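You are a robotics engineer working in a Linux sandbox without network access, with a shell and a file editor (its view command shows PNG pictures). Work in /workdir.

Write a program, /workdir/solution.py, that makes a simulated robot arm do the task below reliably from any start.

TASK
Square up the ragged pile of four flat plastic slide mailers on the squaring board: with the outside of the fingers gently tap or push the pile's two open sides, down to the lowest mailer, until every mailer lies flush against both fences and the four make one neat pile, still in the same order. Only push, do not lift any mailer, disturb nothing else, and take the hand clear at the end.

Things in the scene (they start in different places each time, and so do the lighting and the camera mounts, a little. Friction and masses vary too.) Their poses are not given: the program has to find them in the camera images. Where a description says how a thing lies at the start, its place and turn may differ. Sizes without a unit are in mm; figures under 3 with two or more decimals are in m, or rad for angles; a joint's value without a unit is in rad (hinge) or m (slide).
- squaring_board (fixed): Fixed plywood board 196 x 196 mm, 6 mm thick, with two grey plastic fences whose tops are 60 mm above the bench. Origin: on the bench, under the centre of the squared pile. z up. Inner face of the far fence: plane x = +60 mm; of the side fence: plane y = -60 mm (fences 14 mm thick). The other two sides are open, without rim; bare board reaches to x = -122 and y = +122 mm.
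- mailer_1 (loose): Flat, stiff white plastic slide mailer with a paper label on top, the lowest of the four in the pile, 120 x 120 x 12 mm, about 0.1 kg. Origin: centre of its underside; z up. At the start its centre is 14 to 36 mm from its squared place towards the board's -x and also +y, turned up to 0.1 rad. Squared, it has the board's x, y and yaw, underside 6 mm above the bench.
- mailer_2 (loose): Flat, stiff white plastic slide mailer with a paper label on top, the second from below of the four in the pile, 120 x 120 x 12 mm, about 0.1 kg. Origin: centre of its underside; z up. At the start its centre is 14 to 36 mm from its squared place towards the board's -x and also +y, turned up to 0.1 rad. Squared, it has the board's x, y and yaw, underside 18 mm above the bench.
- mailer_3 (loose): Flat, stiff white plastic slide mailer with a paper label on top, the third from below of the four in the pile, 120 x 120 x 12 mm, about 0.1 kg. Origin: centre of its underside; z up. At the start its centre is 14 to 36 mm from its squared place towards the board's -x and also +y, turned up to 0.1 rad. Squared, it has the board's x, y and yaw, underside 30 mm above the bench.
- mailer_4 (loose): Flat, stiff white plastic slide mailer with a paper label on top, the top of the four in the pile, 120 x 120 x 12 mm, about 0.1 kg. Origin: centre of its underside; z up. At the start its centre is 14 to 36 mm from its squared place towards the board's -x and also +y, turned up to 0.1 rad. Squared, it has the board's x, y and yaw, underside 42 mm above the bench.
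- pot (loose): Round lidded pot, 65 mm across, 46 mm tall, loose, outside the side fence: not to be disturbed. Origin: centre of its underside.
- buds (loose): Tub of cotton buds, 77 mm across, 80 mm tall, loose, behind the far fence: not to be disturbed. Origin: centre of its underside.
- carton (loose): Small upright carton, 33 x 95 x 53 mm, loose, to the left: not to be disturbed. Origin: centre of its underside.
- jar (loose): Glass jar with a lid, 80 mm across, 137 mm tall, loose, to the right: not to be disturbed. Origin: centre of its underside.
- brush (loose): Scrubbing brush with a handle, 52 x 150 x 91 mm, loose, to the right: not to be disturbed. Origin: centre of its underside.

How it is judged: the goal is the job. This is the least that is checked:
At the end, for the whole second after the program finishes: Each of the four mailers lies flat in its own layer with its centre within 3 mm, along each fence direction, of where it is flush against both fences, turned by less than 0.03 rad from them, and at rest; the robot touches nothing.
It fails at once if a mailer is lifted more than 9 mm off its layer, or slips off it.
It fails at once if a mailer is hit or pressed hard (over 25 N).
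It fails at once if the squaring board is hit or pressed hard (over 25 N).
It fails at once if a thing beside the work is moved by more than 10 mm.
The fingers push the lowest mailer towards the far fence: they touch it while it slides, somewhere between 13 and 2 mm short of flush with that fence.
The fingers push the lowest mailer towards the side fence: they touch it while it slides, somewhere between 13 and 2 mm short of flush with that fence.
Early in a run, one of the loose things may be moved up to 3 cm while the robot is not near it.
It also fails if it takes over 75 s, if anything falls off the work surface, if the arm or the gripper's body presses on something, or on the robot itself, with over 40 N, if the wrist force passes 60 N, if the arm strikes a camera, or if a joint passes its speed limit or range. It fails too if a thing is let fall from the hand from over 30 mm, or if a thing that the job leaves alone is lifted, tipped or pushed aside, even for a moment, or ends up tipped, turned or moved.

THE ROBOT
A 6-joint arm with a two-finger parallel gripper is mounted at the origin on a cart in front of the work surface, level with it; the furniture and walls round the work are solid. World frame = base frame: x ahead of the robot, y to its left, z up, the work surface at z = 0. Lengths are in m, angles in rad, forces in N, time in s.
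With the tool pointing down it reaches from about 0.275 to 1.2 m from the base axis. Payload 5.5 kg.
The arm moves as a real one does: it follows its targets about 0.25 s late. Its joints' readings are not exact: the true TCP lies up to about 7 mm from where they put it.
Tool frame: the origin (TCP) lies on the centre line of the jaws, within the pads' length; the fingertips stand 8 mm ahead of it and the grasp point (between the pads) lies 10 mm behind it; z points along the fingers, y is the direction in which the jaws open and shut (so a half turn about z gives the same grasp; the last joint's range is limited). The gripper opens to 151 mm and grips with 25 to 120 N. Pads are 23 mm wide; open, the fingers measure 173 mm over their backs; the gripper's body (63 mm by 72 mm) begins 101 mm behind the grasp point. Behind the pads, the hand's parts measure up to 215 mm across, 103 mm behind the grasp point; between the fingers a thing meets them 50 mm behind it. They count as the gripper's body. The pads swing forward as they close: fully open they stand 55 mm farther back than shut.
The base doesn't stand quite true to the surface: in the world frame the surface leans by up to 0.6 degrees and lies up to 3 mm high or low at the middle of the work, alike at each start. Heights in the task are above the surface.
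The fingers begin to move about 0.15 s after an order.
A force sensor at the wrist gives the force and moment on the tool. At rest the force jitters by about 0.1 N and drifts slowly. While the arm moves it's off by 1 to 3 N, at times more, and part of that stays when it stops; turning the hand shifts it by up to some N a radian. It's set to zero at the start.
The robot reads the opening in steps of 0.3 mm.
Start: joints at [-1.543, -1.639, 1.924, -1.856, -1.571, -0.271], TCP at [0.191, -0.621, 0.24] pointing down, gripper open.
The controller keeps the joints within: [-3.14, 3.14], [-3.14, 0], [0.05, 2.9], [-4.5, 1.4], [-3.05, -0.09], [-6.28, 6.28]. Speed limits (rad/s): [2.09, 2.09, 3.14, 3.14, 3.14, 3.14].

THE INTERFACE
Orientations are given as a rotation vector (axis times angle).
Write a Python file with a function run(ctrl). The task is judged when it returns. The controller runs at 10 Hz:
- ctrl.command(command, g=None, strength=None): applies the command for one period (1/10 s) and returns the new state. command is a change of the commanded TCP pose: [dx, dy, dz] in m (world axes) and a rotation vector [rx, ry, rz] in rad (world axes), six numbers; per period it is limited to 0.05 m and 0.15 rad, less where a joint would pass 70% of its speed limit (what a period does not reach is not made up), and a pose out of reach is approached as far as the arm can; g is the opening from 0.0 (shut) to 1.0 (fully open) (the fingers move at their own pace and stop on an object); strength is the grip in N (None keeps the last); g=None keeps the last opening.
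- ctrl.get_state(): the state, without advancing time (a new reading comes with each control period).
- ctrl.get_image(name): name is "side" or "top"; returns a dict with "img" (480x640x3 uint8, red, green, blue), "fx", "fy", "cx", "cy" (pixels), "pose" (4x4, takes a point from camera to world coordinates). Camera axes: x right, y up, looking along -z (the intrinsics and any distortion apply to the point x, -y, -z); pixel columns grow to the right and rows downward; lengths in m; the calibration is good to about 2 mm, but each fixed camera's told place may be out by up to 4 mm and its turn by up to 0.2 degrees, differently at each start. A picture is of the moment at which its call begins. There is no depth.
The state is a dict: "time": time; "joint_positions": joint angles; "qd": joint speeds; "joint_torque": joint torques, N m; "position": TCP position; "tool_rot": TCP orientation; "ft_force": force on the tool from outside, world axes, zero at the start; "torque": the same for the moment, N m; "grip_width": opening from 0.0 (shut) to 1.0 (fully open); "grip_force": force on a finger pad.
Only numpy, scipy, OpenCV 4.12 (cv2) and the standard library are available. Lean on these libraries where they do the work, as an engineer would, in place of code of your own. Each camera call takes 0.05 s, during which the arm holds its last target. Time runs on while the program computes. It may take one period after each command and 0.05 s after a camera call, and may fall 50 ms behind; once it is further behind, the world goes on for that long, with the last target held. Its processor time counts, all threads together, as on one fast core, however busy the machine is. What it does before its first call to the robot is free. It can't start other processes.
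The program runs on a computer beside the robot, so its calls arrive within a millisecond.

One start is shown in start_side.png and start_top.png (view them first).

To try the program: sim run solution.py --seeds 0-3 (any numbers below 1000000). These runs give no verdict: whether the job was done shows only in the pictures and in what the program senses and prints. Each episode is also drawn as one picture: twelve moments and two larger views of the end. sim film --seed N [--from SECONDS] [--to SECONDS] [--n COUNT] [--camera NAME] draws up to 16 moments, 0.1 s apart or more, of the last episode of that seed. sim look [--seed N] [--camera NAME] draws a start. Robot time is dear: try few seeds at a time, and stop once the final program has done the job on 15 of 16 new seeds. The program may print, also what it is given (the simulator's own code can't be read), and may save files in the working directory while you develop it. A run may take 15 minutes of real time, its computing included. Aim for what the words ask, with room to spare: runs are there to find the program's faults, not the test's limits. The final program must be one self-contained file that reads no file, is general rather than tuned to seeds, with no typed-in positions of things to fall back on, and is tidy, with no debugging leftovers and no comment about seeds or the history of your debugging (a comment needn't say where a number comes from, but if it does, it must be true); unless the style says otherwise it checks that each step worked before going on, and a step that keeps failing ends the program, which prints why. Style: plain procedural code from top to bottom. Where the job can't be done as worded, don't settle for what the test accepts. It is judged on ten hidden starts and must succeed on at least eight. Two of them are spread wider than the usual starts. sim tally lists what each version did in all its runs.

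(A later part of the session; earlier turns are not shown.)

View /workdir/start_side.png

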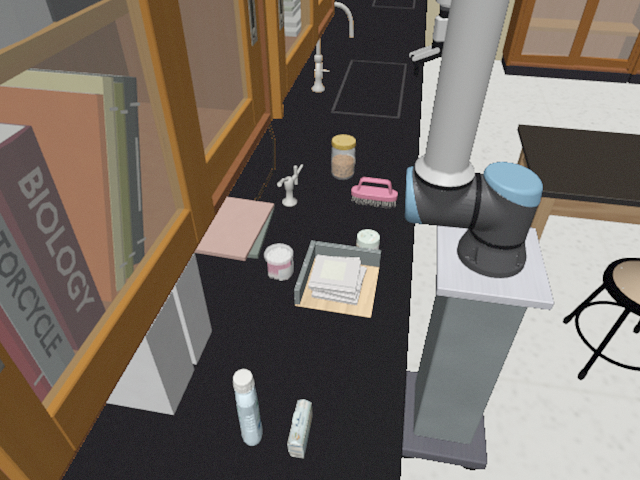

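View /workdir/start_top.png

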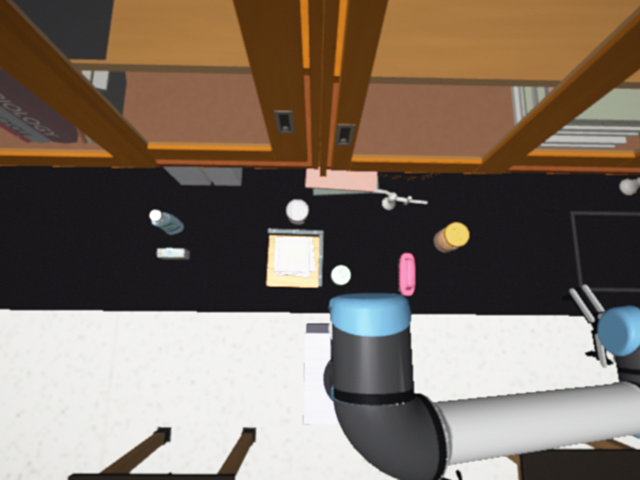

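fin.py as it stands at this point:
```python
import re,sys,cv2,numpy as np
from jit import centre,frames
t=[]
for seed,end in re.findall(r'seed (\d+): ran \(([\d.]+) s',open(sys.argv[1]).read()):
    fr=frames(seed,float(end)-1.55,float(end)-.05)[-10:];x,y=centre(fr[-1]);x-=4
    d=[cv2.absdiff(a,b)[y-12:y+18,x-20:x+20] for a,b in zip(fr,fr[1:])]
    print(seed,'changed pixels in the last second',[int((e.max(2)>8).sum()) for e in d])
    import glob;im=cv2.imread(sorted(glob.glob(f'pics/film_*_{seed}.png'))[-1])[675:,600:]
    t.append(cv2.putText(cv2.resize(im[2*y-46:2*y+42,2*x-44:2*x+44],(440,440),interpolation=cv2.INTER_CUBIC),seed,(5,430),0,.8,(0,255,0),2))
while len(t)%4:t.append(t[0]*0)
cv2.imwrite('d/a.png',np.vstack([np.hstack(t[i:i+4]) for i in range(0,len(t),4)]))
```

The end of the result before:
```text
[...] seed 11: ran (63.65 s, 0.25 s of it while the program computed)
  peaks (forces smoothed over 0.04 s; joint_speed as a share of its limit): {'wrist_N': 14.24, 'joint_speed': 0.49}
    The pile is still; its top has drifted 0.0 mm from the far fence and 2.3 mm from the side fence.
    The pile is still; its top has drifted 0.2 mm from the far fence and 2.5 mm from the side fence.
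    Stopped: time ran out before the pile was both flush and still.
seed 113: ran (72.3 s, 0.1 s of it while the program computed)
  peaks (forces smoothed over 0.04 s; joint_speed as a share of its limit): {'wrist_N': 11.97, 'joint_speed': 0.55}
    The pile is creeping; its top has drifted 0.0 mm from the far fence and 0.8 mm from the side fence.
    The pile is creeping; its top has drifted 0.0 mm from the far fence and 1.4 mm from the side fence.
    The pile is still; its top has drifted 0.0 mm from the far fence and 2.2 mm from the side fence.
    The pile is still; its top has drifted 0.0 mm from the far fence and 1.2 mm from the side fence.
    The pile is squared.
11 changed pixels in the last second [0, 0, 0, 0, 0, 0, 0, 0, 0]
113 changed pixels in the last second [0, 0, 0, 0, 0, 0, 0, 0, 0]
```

```bash
cd /workdir; sim run solution.py --seeds 200-207 | tee d/f1.txt | grep -v -e drawn -e printed; python3 fin.py d/f1.txt
```

View /workdir/d/a.png

```text
seed 200: ran (46.6 s, 0.1 s of it while the program computed)
  peaks (forces smoothed over 0.04 s; joint_speed as a share of its limit): {'wrist_N': 11.27, 'joint_speed': 0.46}
    Pushed the y side home; the strokes ended 0.1 mm apart.
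    Pushed the x side home; the strokes ended 0.2 mm apart.
    The pile is still; its top has drifted 0.0 mm from the far fence and 0.2 mm from the side fence.
    The pile is squared.
seed 201: ran (46.2 s, 0.3 s of it while the program computed)
  peaks (forces smoothed over 0.04 s; joint_speed as a share of its limit): {'wrist_N': 16.43, 'joint_speed': 0.51}
    Pushed the y side home; the strokes ended 0.1 mm apart.
    Pushed the x side home; the strokes ended 0.2 mm apart.
    The pile is still; its top has drifted 0.0 mm from the far fence and 0.0 mm from the side fence.
    The pile is squared.
seed 202: ran (58.72 s, 0.32 s of it while the program computed)
  peaks (forces smoothed over 0.04 s; joint_speed as a share of its limit): {'wrist_N': 12.2, 'joint_speed': 0.51}
    Pushed the y side home; the strokes ended 0.2 mm apart.
    Pushed the x side home; the strokes ended 0.1 mm apart.
    The pile is creeping; its top has drifted 0.2 mm from the far fence and 0.2 mm from the side fence.
    The pile is creeping; its top has drifted 0.2 mm from the far fence and 0.6 mm from the side fence.
    The pile is creeping; its top has drifted 0.0 mm from the far fence and 1.6 mm from the side fence.
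    The pile is creeping; its top has drifted 0.0 mm from the far fence and 3.8 mm from the side fence.
    Stopped: time ran out before the pile was both flush and still.
seed 203: ran (46.9 s, 0.2 s of it while the program computed)
  peaks (forces smoothed over 0.04 s; joint_speed as a share of its limit): {'wrist_N': 18.42, 'joint_speed': 0.52}
    Pushed the y side home; the strokes ended 0.2 mm apart.
    Pushed the x side home; the strokes ended 0.2 mm apart.
    The pile is still; its top has drifted 0.0 mm from the far fence and 0.4 mm from the side fence.
    The pile is squared.
seed 204: ran (54.55 s, 0.25 s of it while the program computed)
  peaks (forces smoothed over 0.04 s; joint_speed as a share of its limit): {'wrist_N': 14.36, 'joint_speed': 0.45}
    Pushed the y side home; the strokes ended 0.0 mm apart.
    Pushed the x side home; the strokes ended 0.2 mm apart.
    The pile is creeping; its top has drifted 0.2 mm from the far fence and 0.2 mm from the side fence.
    The pile is creeping; its top has drifted 0.0 mm from the far fence and 0.6 mm from the side fence.
    The pile is still; its top has drifted 0.0 mm from the far fence and 1.4 mm from the side fence.
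    The pile is squared.
seed 205: ran (69.86 s, 0.16 s of it while the program computed)
  peaks (forces smoothed over 0.04 s; joint_speed as a share of its limit): {'wrist_N': 11.57, 'joint_speed': 0.48}
    Pushed the y side home; the strokes ended 0.1 mm apart.
    Pushed the x side home; the strokes ended 0.1 mm apart.
    The pile is creeping; its top has drifted 0.0 mm from the far fence and 0.0 mm from the side fence.
    The pile is creeping; its top has drifted 0.0 mm from the far fence and 0.0 mm from the side fence.
    The pile is creeping; its top has drifted 0.0 mm from the far fence and 0.0 mm from the side fence.
    The pile is creeping; its top has drifted 0.2 mm from the far fence and 0.2 mm from the side fence.
    The pile is creeping; its top has drifted 0.2 mm from the far fence and 0.4 mm from the side fence.
    The pile is creeping; its top has drifted 0.0 mm from the far fence and 1.0 mm from the side fence.
    Stopped: time ran out before the pile was both flush and still.
seed 206: ran (63.52 s, 0.32 s of it while the program computed)
  peaks (forces smoothed over 0.04 s; joint_speed as a share of its limit): {'wrist_N': 17.6, 'joint_speed': 0.48}
    Pushed the y side home; the strokes ended 0.1 mm apart.
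    Pushed the x side home; the strokes ended 0.0 mm apart.
    The pile is still; its top has drifted 0.0 mm from the far fence and 2.0 mm from the side fence.
    The pile is still; its top has drifted 0.2 mm from the far fence and 0.0 mm from the side fence.
    The pile is squared.
seed 207: ran (46.49 s, 0.39 s of it while the program computed)
  peaks (forces smoothed over 0.04 s; joint_speed as a share of its limit): {'wrist_N': 10.58, 'joint_speed': 0.5}
    Pushed the y side home; the strokes ended 0.1 mm apart.
    Pushed the x side home; the strokes ended 0.0 mm apart.
    The pile is still; its top has drifted 0.0 mm from the far fence and 1.2 mm from the side fence.
    The pile is squared.
8 run
200 changed pixels in the last second [0, 0, 0, 0, 0, 0, 0, 0, 0]
201 changed pixels in the last second [0, 0, 0, 0, 0, 0, 0, 0, 0]
202 changed pixels in the last second [12, 9, 7, 9, 16, 9, 15, 9, 12]
203 changed pixels in the last second [0, 0, 0, 0, 0, 0, 0, 0, 0]
204 changed pixels in the last second [0, 0, 0, 0, 0, 0, 0, 0, 0]
205 changed pixels in the last second [2, 2, 0, 4, 2, 6, 2, 2, 3]
206 changed pixels in the last second [0, 0, 0, 0, 0, 0, 0, 0, 0]
207 changed pixels in the last second [0, 0, 0, 0, 0, 0, 0, 0, 0]
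```

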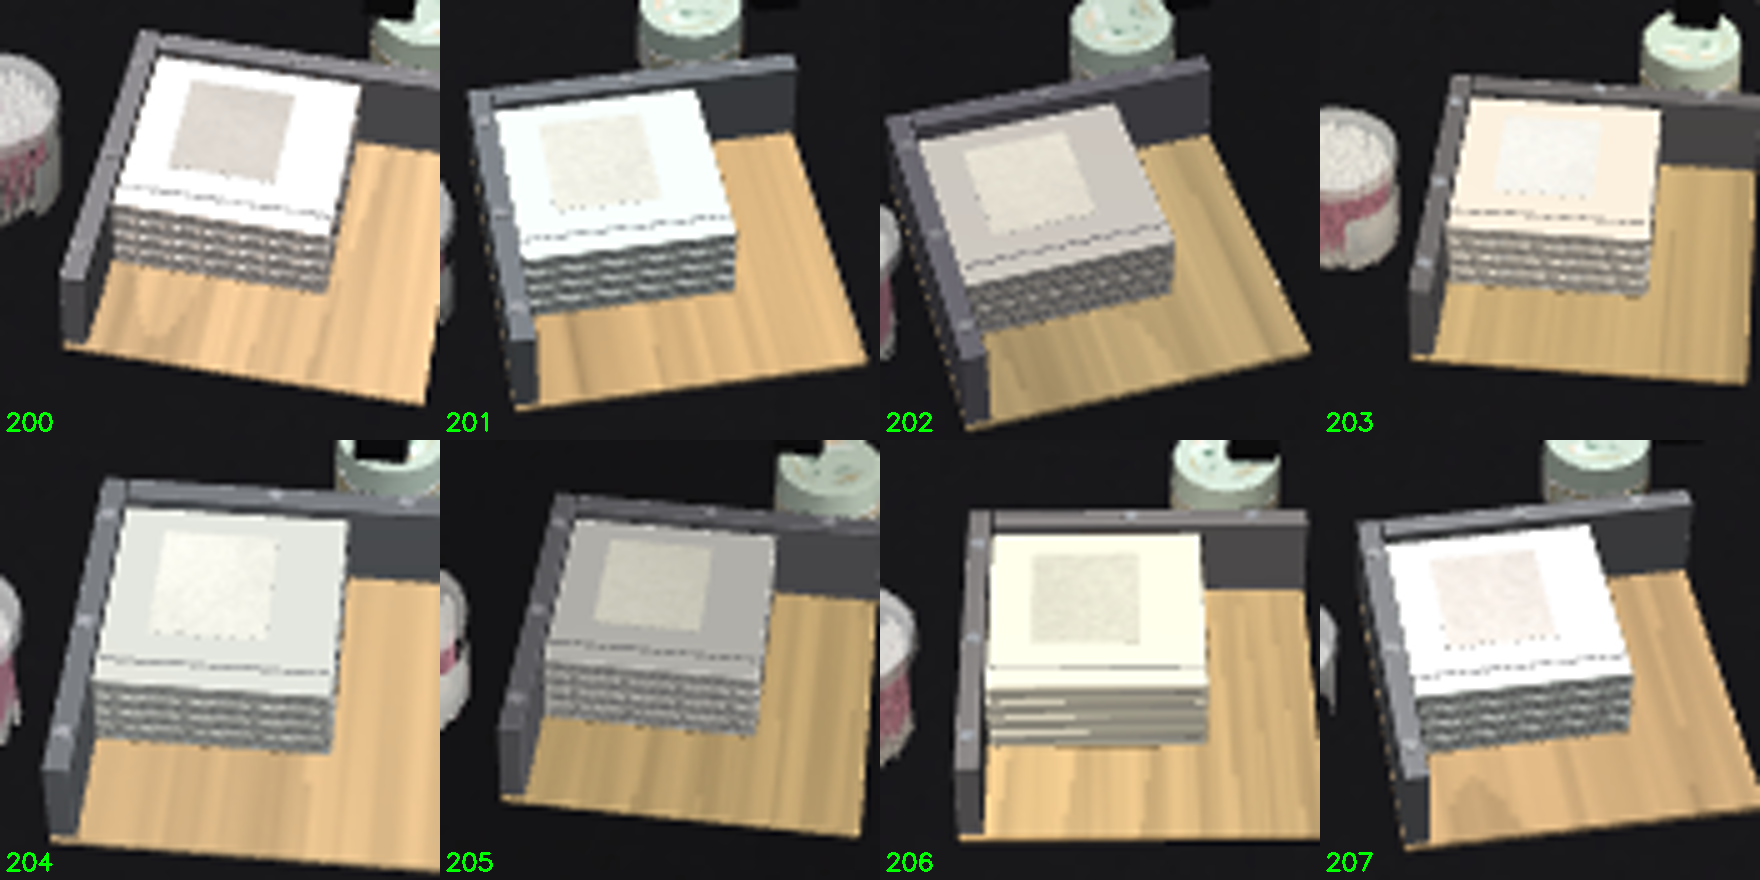

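```bash
cd /workdir && cat solution.py && cat fin.py && ls d | head -80 && sim tally | tail -20
```

```text
"""Square up a pile of four slide mailers against the two fences of a squaring board.

The cameras locate the board and the pile, and a light touch on the pile gives the height.
Each open side is then pushed with the outer edges of the two finger pads. The pads are shorter
than the pile is tall, so a side takes two strokes: the upper two mailers, then the lower two.
A stroke ends when the wrist feels the fence, and both strokes must end at the same place.
A freshly squared pile can quiver, its upper three mailers creeping along a fence. Seating the
lowest mailer and then the upper ones against the far fence tends to calm it, so the work ends
that way, and the pile is watched and tapped again until it is flush and still.
"""
import cv2
import numpy as np
from scipy.ndimage import gaussian_filter1d
from scipy.optimize import least_squares
from scipy.spatial.transform import Rotation

# Board frame (m).
BOARD_TOP = 0.006
PILE_TOP = 0.054
FENCE_TOP = 0.060
HALF = 0.060                # half a mailer, and the fences' inner faces
FENCE_OUT = 0.074
BOARD_OUT = 0.122
RAGGED = 0.025              # typical offset of a mailer from its squared place
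OUTWARD = {"x": np.array([-1.0, 0, 0]), "y": np.array([0, 1.0, 0])}    # normals of the open sides

# Hand.
OPENING = 0.3               # two pads well apart keep a pushed mailer square
LEAN = 0.06                 # tips lead, so the wider links above the pads stay off the pile
PAD_EDGE = 0.012            # from the TCP to the pads' pushing edge
TIP = 0.008                 # from the TCP to the fingertips
UPPER_STROKE = 0.034        # fingertip heights above the bench
LOWER_STROKE = 0.010
CLIMB = 0.01                # slope of a stroke; keeps the grippy pads from bearing down on a mailer
OVER_FENCES = 0.075
TRAVEL_HEIGHT = 0.20
PARK = np.array([0.42, -0.24, 0.26])    # hand above the clutter, arm out of the cameras' way

# Motion.
PERIOD = 0.1
TRAVEL_SPEED = 0.40         # peak speeds, m/s and rad/s
HOP_SPEED = 0.20
PUSH_SPEED = 0.055
TURN_SPEED = 1.4
SEARCH_SPEED = 0.004        # steady speeds towards a contact
SEAT_SPEED = 0.0025
SIGHT_ERROR = 0.012         # allowance for camera and arm errors together
TOUCH_ERROR = 0.0013        # allowance once the fence has been felt
STAND_OFF = 0.008           # further room between the pads and the pile
TOUCH_FORCE = 3.0
SEAT_FORCES = (5.0, 6.5, 8.0)   # rise above the sliding force; firmer on each new try
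BUMP_FORCE = 12.0

# Checks.
TRIES = 3
STOPS_AGREE = 0.0012
DRIFT_LIMIT = 0.0019        # of the top mailer, away from a fence
DRIFT_PER_TRY = 0.0008      # what a creeping pile adds to that during one try at calming it
LOOKS_STILL = 0.00004       # shift of the pile while it is watched for a second
LAST_SIDE_START = 53.0      # s; begun any later, a return to the side fence would not end in time
LAST_TRY_START = 66.0       # s; the same for a try at calming the pile


# ---------------------------------------------------------------- vision

def to_world(board, points):
    """Board-frame points (..., 3) in the world; board is (x, y, yaw)."""
    c, s = np.cos(board[2]), np.sin(board[2])
    return np.asarray(points) @ np.array([[c, s, 0], [-s, c, 0], [0, 0, 1]]) + [board[0], board[1], 0]


def grid(xs, ys, z):
    x, y = np.meshgrid(xs, ys, indexing="ij")
    return np.dstack([x, y, np.full_like(x, z)])


def sample(cam, points):
    """Colours that a camera sees at a grid of world points."""
    q = (points - cam["pose"][:3, 3]) @ cam["pose"][:3, :3]
    u = cam["cx"] - cam["fx"] * q[..., 0] / q[..., 2]
    v = cam["cy"] + cam["fy"] * q[..., 1] / q[..., 2]
    return cv2.remap(cam["img"], u.astype(np.float32), v.astype(np.float32), cv2.INTER_LINEAR).astype(np.float32)


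def profiles(cam, board, normal, stations, distances, height):
    """Colours on lines across an edge of the board or pile, one line for each station along it."""
    points = grid((stations[:, None] + np.linspace(-0.006, 0.006, 5)).ravel(), distances, height)
    normal = np.asarray(normal[:2])
    points[..., :2] = points[..., :1] * np.abs(normal[::-1]) + points[..., 1:2] * normal
    return sample(cam, to_world(board, points)).reshape(len(stations), 5, -1, 3).mean(axis=1)


def find_square(cam):
    """Centre and turn (modulo a quarter) of the best match to a plywood square with a white middle."""
    cell, radius, half_side = 0.004, 32, (BOARD_OUT + HALF) / 2
    xs, ys = np.arange(0.05, 0.85, cell), np.arange(-0.55, 0.75, cell)
    rgb = sample(cam, grid(xs, ys, BOARD_TOP))
    wood = np.clip((rgb[..., :2].min(axis=2) - rgb[..., 2] - 15) / 25, 0, 1)
    white = np.clip((rgb.min(axis=2) - 100) / 60, 0, 1) * (1 - wood)
    seen = np.dstack([wood + white, 0.4 * wood])
    offsets = np.arange(-radius, radius + 1) * cell
    matches = []
    for turn in np.arange(0, np.pi / 2, 0.08):
        ring = np.abs(to_world((0, 0, -turn), grid(offsets, offsets, 0))).max(axis=2)
        inside = ring < half_side
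        model = np.dstack([inside, 0.4 * (inside & (ring > 1.1 * HALF))]).astype(np.float32)
        _, score, _, (col, row) = cv2.minMaxLoc(cv2.matchTemplate(seen, model, cv2.TM_CCOEFF_NORMED))
        matches.append((score, xs[row + radius], ys[col + radius], turn))
    return max(matches)[1:]


def fit_board(cam, board):
    """Fit the board's outline in one picture; returns the pose and the share of the outline seen."""
    rims = [((-1, 0), BOARD_OUT, BOARD_TOP, (-0.045, 0.110)), ((0, 1), BOARD_OUT, BOARD_TOP, (-0.110, 0.045))]
    fences = [((1, 0), FENCE_OUT, FENCE_TOP, (-0.060, 0.110)), ((0, -1), FENCE_OUT, FENCE_TOP, (-0.110, 0.060))]
    for edges, reach in ((rims, 0.020), (rims + fences, 0.007), (rims + fences, 0.005)):
        across = np.arange(-reach, reach, 0.0005)
        rows, offsets, clear = [], [], []
        for normal, distance, height, span in edges:
            stations = np.linspace(*span, 12)
            red = profiles(cam, board, normal, stations, distance + across, height)[..., 0]
            fall = -gaussian_filter1d(red, 3, axis=1, order=1)
            rows += [(*normal, t * (normal[1] - normal[0])) for t in stations]
            offsets += list(across[fall.argmax(axis=1)])
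            clear += list(fall.max(axis=1) > 1.5)
        rows, offsets, clear = np.array(rows), np.array(offsets), np.array(clear)
        fit = least_squares(lambda d: 1000 * (rows @ d - offsets) * clear, np.zeros(3), loss="soft_l1", x_scale="jac")
        board = np.r_[to_world(board, [*fit.x[:2], 0])[:2], board[2] + fit.x[2]]
    return board, np.mean(clear & (np.abs(fit.fun) < 2.5))


def fences_seen(cam, board):
    """Share of the fence tops' expected places that look grey: neither dark bench nor plywood."""
    along, across = np.linspace(-0.11, 0.06, 18), np.linspace(HALF + 0.002, FENCE_OUT - 0.002, 5)
    rgb = np.vstack([profiles(cam, board, (0, -1), along, across, FENCE_TOP),
                     profiles(cam, board, (1, 0), -along, across, FENCE_TOP)])
    return np.mean(((rgb[..., 0] - rgb[..., 2] < 25) & (rgb[..., 2] > 55)).sum(axis=1) >= 2)


def find_board(ctrl):
    """The board's pose from both cameras together, from the top one and from the side one."""
    shift = (BOARD_OUT - HALF) / 2
    for _ in range(TRIES):
        top, side = ctrl.get_image("top"), ctrl.get_image("side")
        x, y, turn = find_square(top)
        fits = [fit_board(top, np.r_[to_world((x, y, yaw), [shift, -shift, 0])[:2], yaw])
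                for yaw in turn + np.arange(-2, 2) * np.pi / 2]
        in_top, top_share = max(fits, key=lambda fit: fit[1] + fences_seen(top, fit[0]))
        in_side, side_share = fit_board(side, in_top)
        if min(top_share, side_share, fences_seen(top, in_top)) > 0.6 and abs(in_side[2] - in_top[2]) < 0.03:
            return (in_top + in_side) / 2, in_top, in_side
    raise RuntimeError("the squaring board was not found")


def pile_overhang(cam, board):
    """How far the pile's outline stands out of the squared outline, on each open side."""
    stations, distances = np.linspace(-0.045, 0.045, 7), np.arange(0.030, 0.140, 0.0005)
    overhang = {}
    for side, normal in OUTWARD.items():
        blue = profiles(cam, board, normal, stations, distances, PILE_TOP)[..., 2]
        rim = profiles(cam, board, normal, stations, np.array([BOARD_OUT - 0.010]), BOARD_TOP)[..., 2]
        white = blue > (np.median(blue[:, distances < 0.050]) + np.percentile(rim, 25)) / 2
        overhang[side] = distances[white.any(axis=0)].max(initial=0) - HALF
    return overhang


def top_offset(cam, board, side):
    """The top mailer's apparent offset towards an open side, from an edge that the hand leaves in view."""
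    normal, span = ((1, 0), (0.010, 0.045)) if side == "x" else ((0, 1), (-0.045, 0.010))
    across = np.arange(-0.007, 0.007, 0.0002)
    blue = profiles(cam, board, normal, np.linspace(*span, 6), HALF + across, PILE_TOP)[..., 2]
    edge = across[gaussian_filter1d(blue.mean(axis=0), 6, order=1).argmin()]
    return edge * (OUTWARD[side][:2] @ normal)


def pile_shift(earlier, later, board):
    """The pile's shift along the board's x and y between two sets of side pictures."""
    cell = 0.001
    patch = to_world(board, grid(np.arange(-0.020, 0.065, cell), np.arange(0, 0.095, cell), PILE_TOP))
    before, after = (cv2.GaussianBlur(np.mean([sample(cam, patch) for cam in cams], axis=(0, 3)), (0, 0), 1)
                     for cams in (earlier, later))
    slopes = np.reshape(np.gradient((before + after) / 2, cell), (2, -1)).T
    change = (before - after).ravel()
    return np.linalg.lstsq(slopes, change - np.median(change), rcond=None)[0]


# ---------------------------------------------------------------- motion

def step(arm, position, rotation):
    """Command a pose for one period."""
    turn = (rotation * arm["rotation"].inv()).as_rotvec()
    arm["state"] = arm["ctrl"].command(np.r_[position - arm["position"], turn], OPENING)
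    arm["position"], arm["rotation"] = position, rotation
    return arm["state"]


def hold(arm, periods):
    for _ in range(periods):
        step(arm, arm["position"], arm["rotation"])


def move(arm, goal, speed, rotation=None):
    """Move smoothly in a straight line and see that the arm follows without a bump."""
    start, start_rotation, rest = arm["position"], arm["rotation"], arm["state"]["ft_force"]
    turn = np.zeros(3) if rotation is None else (rotation * start_rotation.inv()).as_rotvec()
    duration = np.pi / 2 * max(np.linalg.norm(goal - start) / speed, np.linalg.norm(turn) / TURN_SPEED)
    periods = int(np.ceil(duration / PERIOD))
    if periods == 0:
        return
    for k in range(1, periods + 15):
        share = (1 - np.cos(np.pi * min(k / periods, 1))) / 2
        state = step(arm, start + share * (goal - start), Rotation.from_rotvec(share * turn) * start_rotation)
        if np.linalg.norm(state["ft_force"] - rest) > BUMP_FORCE:
            back = (start - goal) / max(np.linalg.norm(start - goal), 0.004)
            step(arm, state["position"] + 0.004 * back, arm["rotation"])
            hold(arm, 4)
            raise RuntimeError("the hand bumped into something")
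        if k >= periods and np.linalg.norm(state["position"] - goal) < 0.003:
            return
    raise RuntimeError("the arm did not reach its target")


def rise(arm, height):
    """Go straight up to at least this height."""
    move(arm, np.r_[arm["position"][:2], max(arm["position"][2], height)], HOP_SPEED)


def feel(arm, direction, speed, distance, force):
    """Advance until the force has changed by so much, ease off, and return the place of contact."""
    before = arm["state"]["ft_force"]
    for _ in range(int(distance / (speed * PERIOD))):
        state = step(arm, arm["position"] + direction * speed * PERIOD, arm["rotation"])
        if np.linalg.norm(state["ft_force"] - before) > force:
            step(arm, state["position"] - 0.002 * direction, arm["rotation"])
            hold(arm, 2)
            return state["position"]
    return None


# ---------------------------------------------------------------- the job

def hand_rotation(yaw, side):
    """Fingers down and side by side, their edges facing that side of a pile with this yaw."""
    heading = yaw + np.arctan2(-OUTWARD[side][1], -OUTWARD[side][0])
    return Rotation.from_euler("ZXY", [heading, np.pi, LEAN])


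def hand_position(work, side, out, height):
    """TCP position with the pads' edge at a distance from the squared pile's side, tips at a height."""
    other = "x" if side == "y" else "y"
    along = 0.006 if other in work["stops"] else RAGGED
    across = HALF + PAD_EDGE + out
    point = OUTWARD[side] * across + OUTWARD[other] * (along + work["stops"].get(other, 0))
    return to_world(work["board"], point + [0, 0, height + work["tcp_lift"] - CLIMB * out])


def touch_pile_top(arm, board):
    """Touch the top mailer; returns the TCP's z for fingertips level with the bench."""
    above = to_world(board, [-RAGGED, RAGGED, PILE_TOP + TIP + 0.011])
    move(arm, np.r_[above[:2], TRAVEL_HEIGHT], TRAVEL_SPEED, hand_rotation(board[2], "y"))
    move(arm, above, HOP_SPEED)
    for _ in range(TRIES):
        hold(arm, 4)
        contact = feel(arm, np.array([0, 0, -1.0]), SEARCH_SPEED, 0.024, TOUCH_FORCE)
        if contact is not None and contact[2] < above[2] - 0.001:
            return contact[2] - PILE_TOP
        move(arm, above, HOP_SPEED)
    raise RuntimeError("the top of the pile was not felt where it should be")


def stand_at(arm, work, side, out):
    """Move to a distance from the pile's side, keeping the height."""
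    move(arm, np.r_[hand_position(work, side, out, 0)[:2], arm["position"][2]], HOP_SPEED)


def go_to_side(arm, work, side, out):
    """Hop over the pile and turn to face one of its sides."""
    rise(arm, OVER_FENCES + work["tcp_lift"])
    move(arm, hand_position(work, side, out, OVER_FENCES), HOP_SPEED, hand_rotation(work["board"][2], side))


def stroke(arm, work, side, height, start, slow_from, force, speed=SEAT_SPEED):
    """Push one side at one height until the fence is felt, and return where that was.

    start, slow_from and the result are distances out from where the cameras put the squared side.
    """
    flush = hand_position(work, side, 0, height)
    inward = flush - hand_position(work, side, 1, height)
    stand_at(arm, work, side, start)
    move(arm, hand_position(work, side, start, height), HOP_SPEED)
    move(arm, hand_position(work, side, slow_from, height), PUSH_SPEED)
    contact = feel(arm, inward, speed, slow_from + SIGHT_ERROR + 0.006, force)
    if contact is None:
        raise RuntimeError(f"no fence was felt when pushing the {side} side")
    return (flush - contact) @ inward


def push_side(arm, work, side, start):
    """Push all four mailers against one fence, and note where the hand stopped."""
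    upper = stroke(arm, work, side, UPPER_STROKE, start, SIGHT_ERROR, SEAT_FORCES[0], SEARCH_SPEED)
    for force in SEAT_FORCES:
        lower = stroke(arm, work, side, LOWER_STROKE, start, upper + TOUCH_ERROR, force)
        near = max(upper, lower) + TOUCH_ERROR
        upper = stroke(arm, work, side, UPPER_STROKE, near, near, force)
        if abs(upper - lower) < STOPS_AGREE:
            work["stops"][side] = upper
            print(f"Pushed the {side} side home; the strokes ended {1000 * abs(upper - lower):.1f} mm apart.")
            return
        upper = max(upper, lower)
        start = upper + STAND_OFF
    raise RuntimeError(f"the upper and lower mailers do not stop at the same place on the {side} side")


def tap(arm, work, side, height, room):
    """Tap a side that has been pushed before, more firmly if it stops short of where it did then."""
    stop = work["stops"][side]
    for force in SEAT_FORCES:
        if abs(stroke(arm, work, side, height, stop + room, stop + TOUCH_ERROR, force) - stop) < STOPS_AGREE:
            return
    raise RuntimeError(f"the {side} side no longer stops where it did")


def change_side(arm, work, old_side, side, room):
    """Go from one pushed side to the other, and tap its upper mailers home."""
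    stand_at(arm, work, old_side, work["stops"][old_side] + STAND_OFF)
    go_to_side(arm, work, side, work["stops"][side] + room)
    tap(arm, work, side, UPPER_STROKE, room)


def watch_pile(arm, board_in_side):
    """Hold still for a second, or until the pile is seen to creep; returns a picture and the creep."""
    earlier = [arm["ctrl"].get_image("side") for _ in range(2)]
    for _ in range(2):
        hold(arm, 4)
        later = [arm["ctrl"].get_image("side") for _ in range(2)]
        creep = np.linalg.norm(pile_shift(earlier, later, board_in_side))
        if creep > 2 * LOOKS_STILL:
            break
    return later[-1], creep


def square_pile(arm):
    ctrl = arm["ctrl"]
    move(arm, PARK, TRAVEL_SPEED, hand_rotation(0, "y"))
    board, board_in_top, board_in_side = find_board(ctrl)
    overhang = pile_overhang(ctrl.get_image("top"), board_in_top)
    starts = {side: max(overhang[side], RAGGED) + SIGHT_ERROR + STAND_OFF for side in OUTWARD}
    # stops: for each side already pushed, where the pads met the squared pile.
    stops = {}
    work = {"board": board, "tcp_lift": touch_pile_top(arm, board), "stops": stops}

    go_to_side(arm, work, "y", starts["y"])
    push_side(arm, work, "y", starts["y"])
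    pushed_time = arm["state"]["time"]
    stand_at(arm, work, "y", stops["y"] + STAND_OFF)

    # With the hand on the x side, the side camera has a view of the pile. Note how the top mailer
    # looks when flush with the side fence, less any creep since it was pushed there.
    go_to_side(arm, work, "x", starts["x"])
    earlier, earlier_time = ctrl.get_image("side"), arm["state"]["time"]
    move(arm, hand_position(work, "x", starts["x"], UPPER_STROKE), HOP_SPEED)
    rate = pile_shift([earlier], [ctrl.get_image("side")], board_in_side)[1] / (arm["state"]["time"] - earlier_time)
    flush = {"y": top_offset(earlier, board_in_side, "y") - max(rate, 0) * (earlier_time - pushed_time)}
    push_side(arm, work, "x", starts["x"])
    flush["x"] = top_offset(ctrl.get_image("side"), board_in_side, "x")

    while True:
        picture, creep = watch_pile(arm, board_in_side)
        drift = {name: max(top_offset(picture, board_in_side, name) - flush[name], 0) for name in OUTWARD}
        still, now = creep < LOOKS_STILL, arm["state"]["time"]
        print(f"The pile is {'still' if still else 'creeping'}; its top has drifted {1000 * drift['x']:.1f} mm "
              f"from the far fence and {1000 * drift['y']:.1f} mm from the side fence.")
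        if still and max(drift.values()) < DRIFT_LIMIT:
            break
        if now > LAST_TRY_START or (now > LAST_SIDE_START and drift["y"] + DRIFT_PER_TRY > DRIFT_LIMIT):
            raise RuntimeError("time ran out before the pile was both flush and still")
        if drift["y"] >= DRIFT_LIMIT:
            change_side(arm, work, "x", "y", drift["y"] + STAND_OFF)
            tap(arm, work, "y", LOWER_STROKE, drift["y"] + STAND_OFF / 2)
            change_side(arm, work, "y", "x", STAND_OFF)
        tap(arm, work, "x", LOWER_STROKE, drift["x"] + STAND_OFF / 2)
        tap(arm, work, "x", UPPER_STROKE, TOUCH_ERROR)

    stand_at(arm, work, "x", stops["x"] + STAND_OFF)
    rise(arm, TRAVEL_HEIGHT)
    print("The pile is squared.")


def run(ctrl):
    state = ctrl.get_state()
    arm = {"ctrl": ctrl, "state": state, "position": state["position"],
           "rotation": Rotation.from_rotvec(state["tool_rot"])}
    try:
        square_pile(arm)
    except RuntimeError as error:
        print(f"Stopped: {error}.")
        rise(arm, TRAVEL_HEIGHT)
import re,sys,cv2,numpy as np
from jit import centre,frames
t=[]
for seed,end in re.findall(r'seed (\d+): ran \(([\d.]+) s',open(sys.argv[1]).read()):
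    fr=frames(seed,float(end)-1.55,float(end)-.05)[-10:];x,y=centre(fr[-1]);x-=4
    d=[cv2.absdiff(a,b)[y-12:y+18,x-20:x+20] for a,b in zip(fr,fr[1:])]
    print(seed,'changed pixels in the last second',[int((e.max(2)>8).sum()) for e in d])
    import glob;im=cv2.imread(sorted(glob.glob(f'pics/film_*_{seed}.png'))[-1])[675:,600:]
    t.append(cv2.putText(cv2.resize(im[2*y-46:2*y+42,2*x-44:2*x+44],(440,440),interpolation=cv2.INTER_CUBIC),seed,(5,430),0,.8,(0,255,0),2))
while len(t)%4:t.append(t[0]*0)
cv2.imwrite('d/a.png',np.vstack([np.hstack(t[i:i+4]) for i in range(0,len(t),4)]))
a.png
b.png
e1.pkl
f1.txt
f2.txt
f3.txt
g.png
grip.pkl
grip2.pkl
p0_8382.pkl
p10_1513.pkl
p11_3103.pkl
p12_7799.pkl
p13_5155.pkl
p14_7680.pkl
p15_1025.pkl
p16_7620.pkl
p17_5110.pkl
p18_1146.pkl
p19_4399.pkl
p1_2894.pkl
p20_6919.pkl
p21_7782.pkl
p22_8446.pkl
p23_608.pkl
p24_1679.pkl
p25_6720.pkl
p26_3863.pkl
p27_9421.pkl
p28_8851.pkl
p29_3815.pkl
p2_6243.pkl
p3_3954.pkl
p4_5015.pkl
p5_599.pkl
p6_4987.pkl
p7_5951.pkl
p8_3587.pkl
p9_4921.pkl
r1799218387008418.pkl
r1799218398820637.pkl
r1799218596518034.pkl
r1799218596563369.pkl
r1799218605625406.pkl
r1799218605768048.pkl
r1799218982002363.pkl
r1799218982334834.pkl
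r1799218983728264.pkl
r1799218989562636.pkl
r1799219482770000.pkl
r1799219484717436.pkl
r1799219493950320.pkl
r1799219682065656.pkl
r1799219686801437.pkl
r1799219690735693.pkl
r1799219888287521.pkl
r1799219889604459.pkl
r1799219895671976.pkl
r1799220228348694.pkl
r1799220231654459.pkl
r1799220239593475.pkl
r1799220276797967.pkl
r1799220410765950.pkl
r1799220496872775.pkl
r1799222802378526.pkl
r1799222856040533.pkl
r1799222888144820.pkl
r1799222956754922.pkl
r1799223091294562.pkl
r1799223168696864.pkl
r1799223245767019.pkl
side.png
top.png
v14.py
versions 1-13: 59 runs
version 14, solution.py: 16 runs, on seeds 100-115; peak wrist force 17 N, highest fall 0 mm, largest shift of a thing to be left alone 0 mm
version 15, dev.py: 3 runs, on seeds 101,113-114; peak wrist force 16 N, highest fall 0 mm, largest shift of a thing to be left alone 0 mm
version 16, dev.py: 3 runs, on seeds 12,101,113; peak wrist force 16 N, highest fall 0 mm, largest shift of a thing to be left alone 0 mm
version 17, dev.py: 3 runs, on seeds 12,101,113; peak wrist force 13 N, highest fall 0 mm, largest shift of a thing to be left alone 0 mm
version 18, dev.py: 4 runs, on seeds 12,101,113-114; peak wrist force 13 N, highest fall 0 mm, largest shift of a thing to be left alone 0 mm
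version 19, dev.py: 3 runs, on seeds 12,101,113; peak wrist force 13 N, highest fall 0 mm, largest shift of a thing to be left alone 0 mm
version 20, dev.py: 2 runs, on seeds 12,113; peak wrist force 18 N, highest fall 0 mm, largest shift of a thing to be left alone 0 mm
version 21, dev.py: 2 runs, on seeds 12,113; peak wrist force 13 N, highest fall 0 mm, largest shift of a thing to be left alone 0 mm
version 22, solution.py: 8 runs, on seeds 10-12,101,104,113-115; peak wrist force 15 N, highest fall 0 mm, largest shift of a thing to be left alone 0 mm
version 23, solution.py: 6 runs, on seeds 10-12,101,104,113; peak wrist force 14 N, highest fall 0 mm, largest shift of a thing to be left alone 0 mm
version 24, solution.py: 3 runs, on seeds 10-11,113; peak wrist force 14 N, highest fall 0 mm, largest shift of a thing to be left alone 0 mm
version 25, solution.py as it stands: 10 runs, on seeds 11,113,200-207; peak wrist force 18 N, highest fall 0 mm, largest shift of a thing to be left alone 0 mm
```

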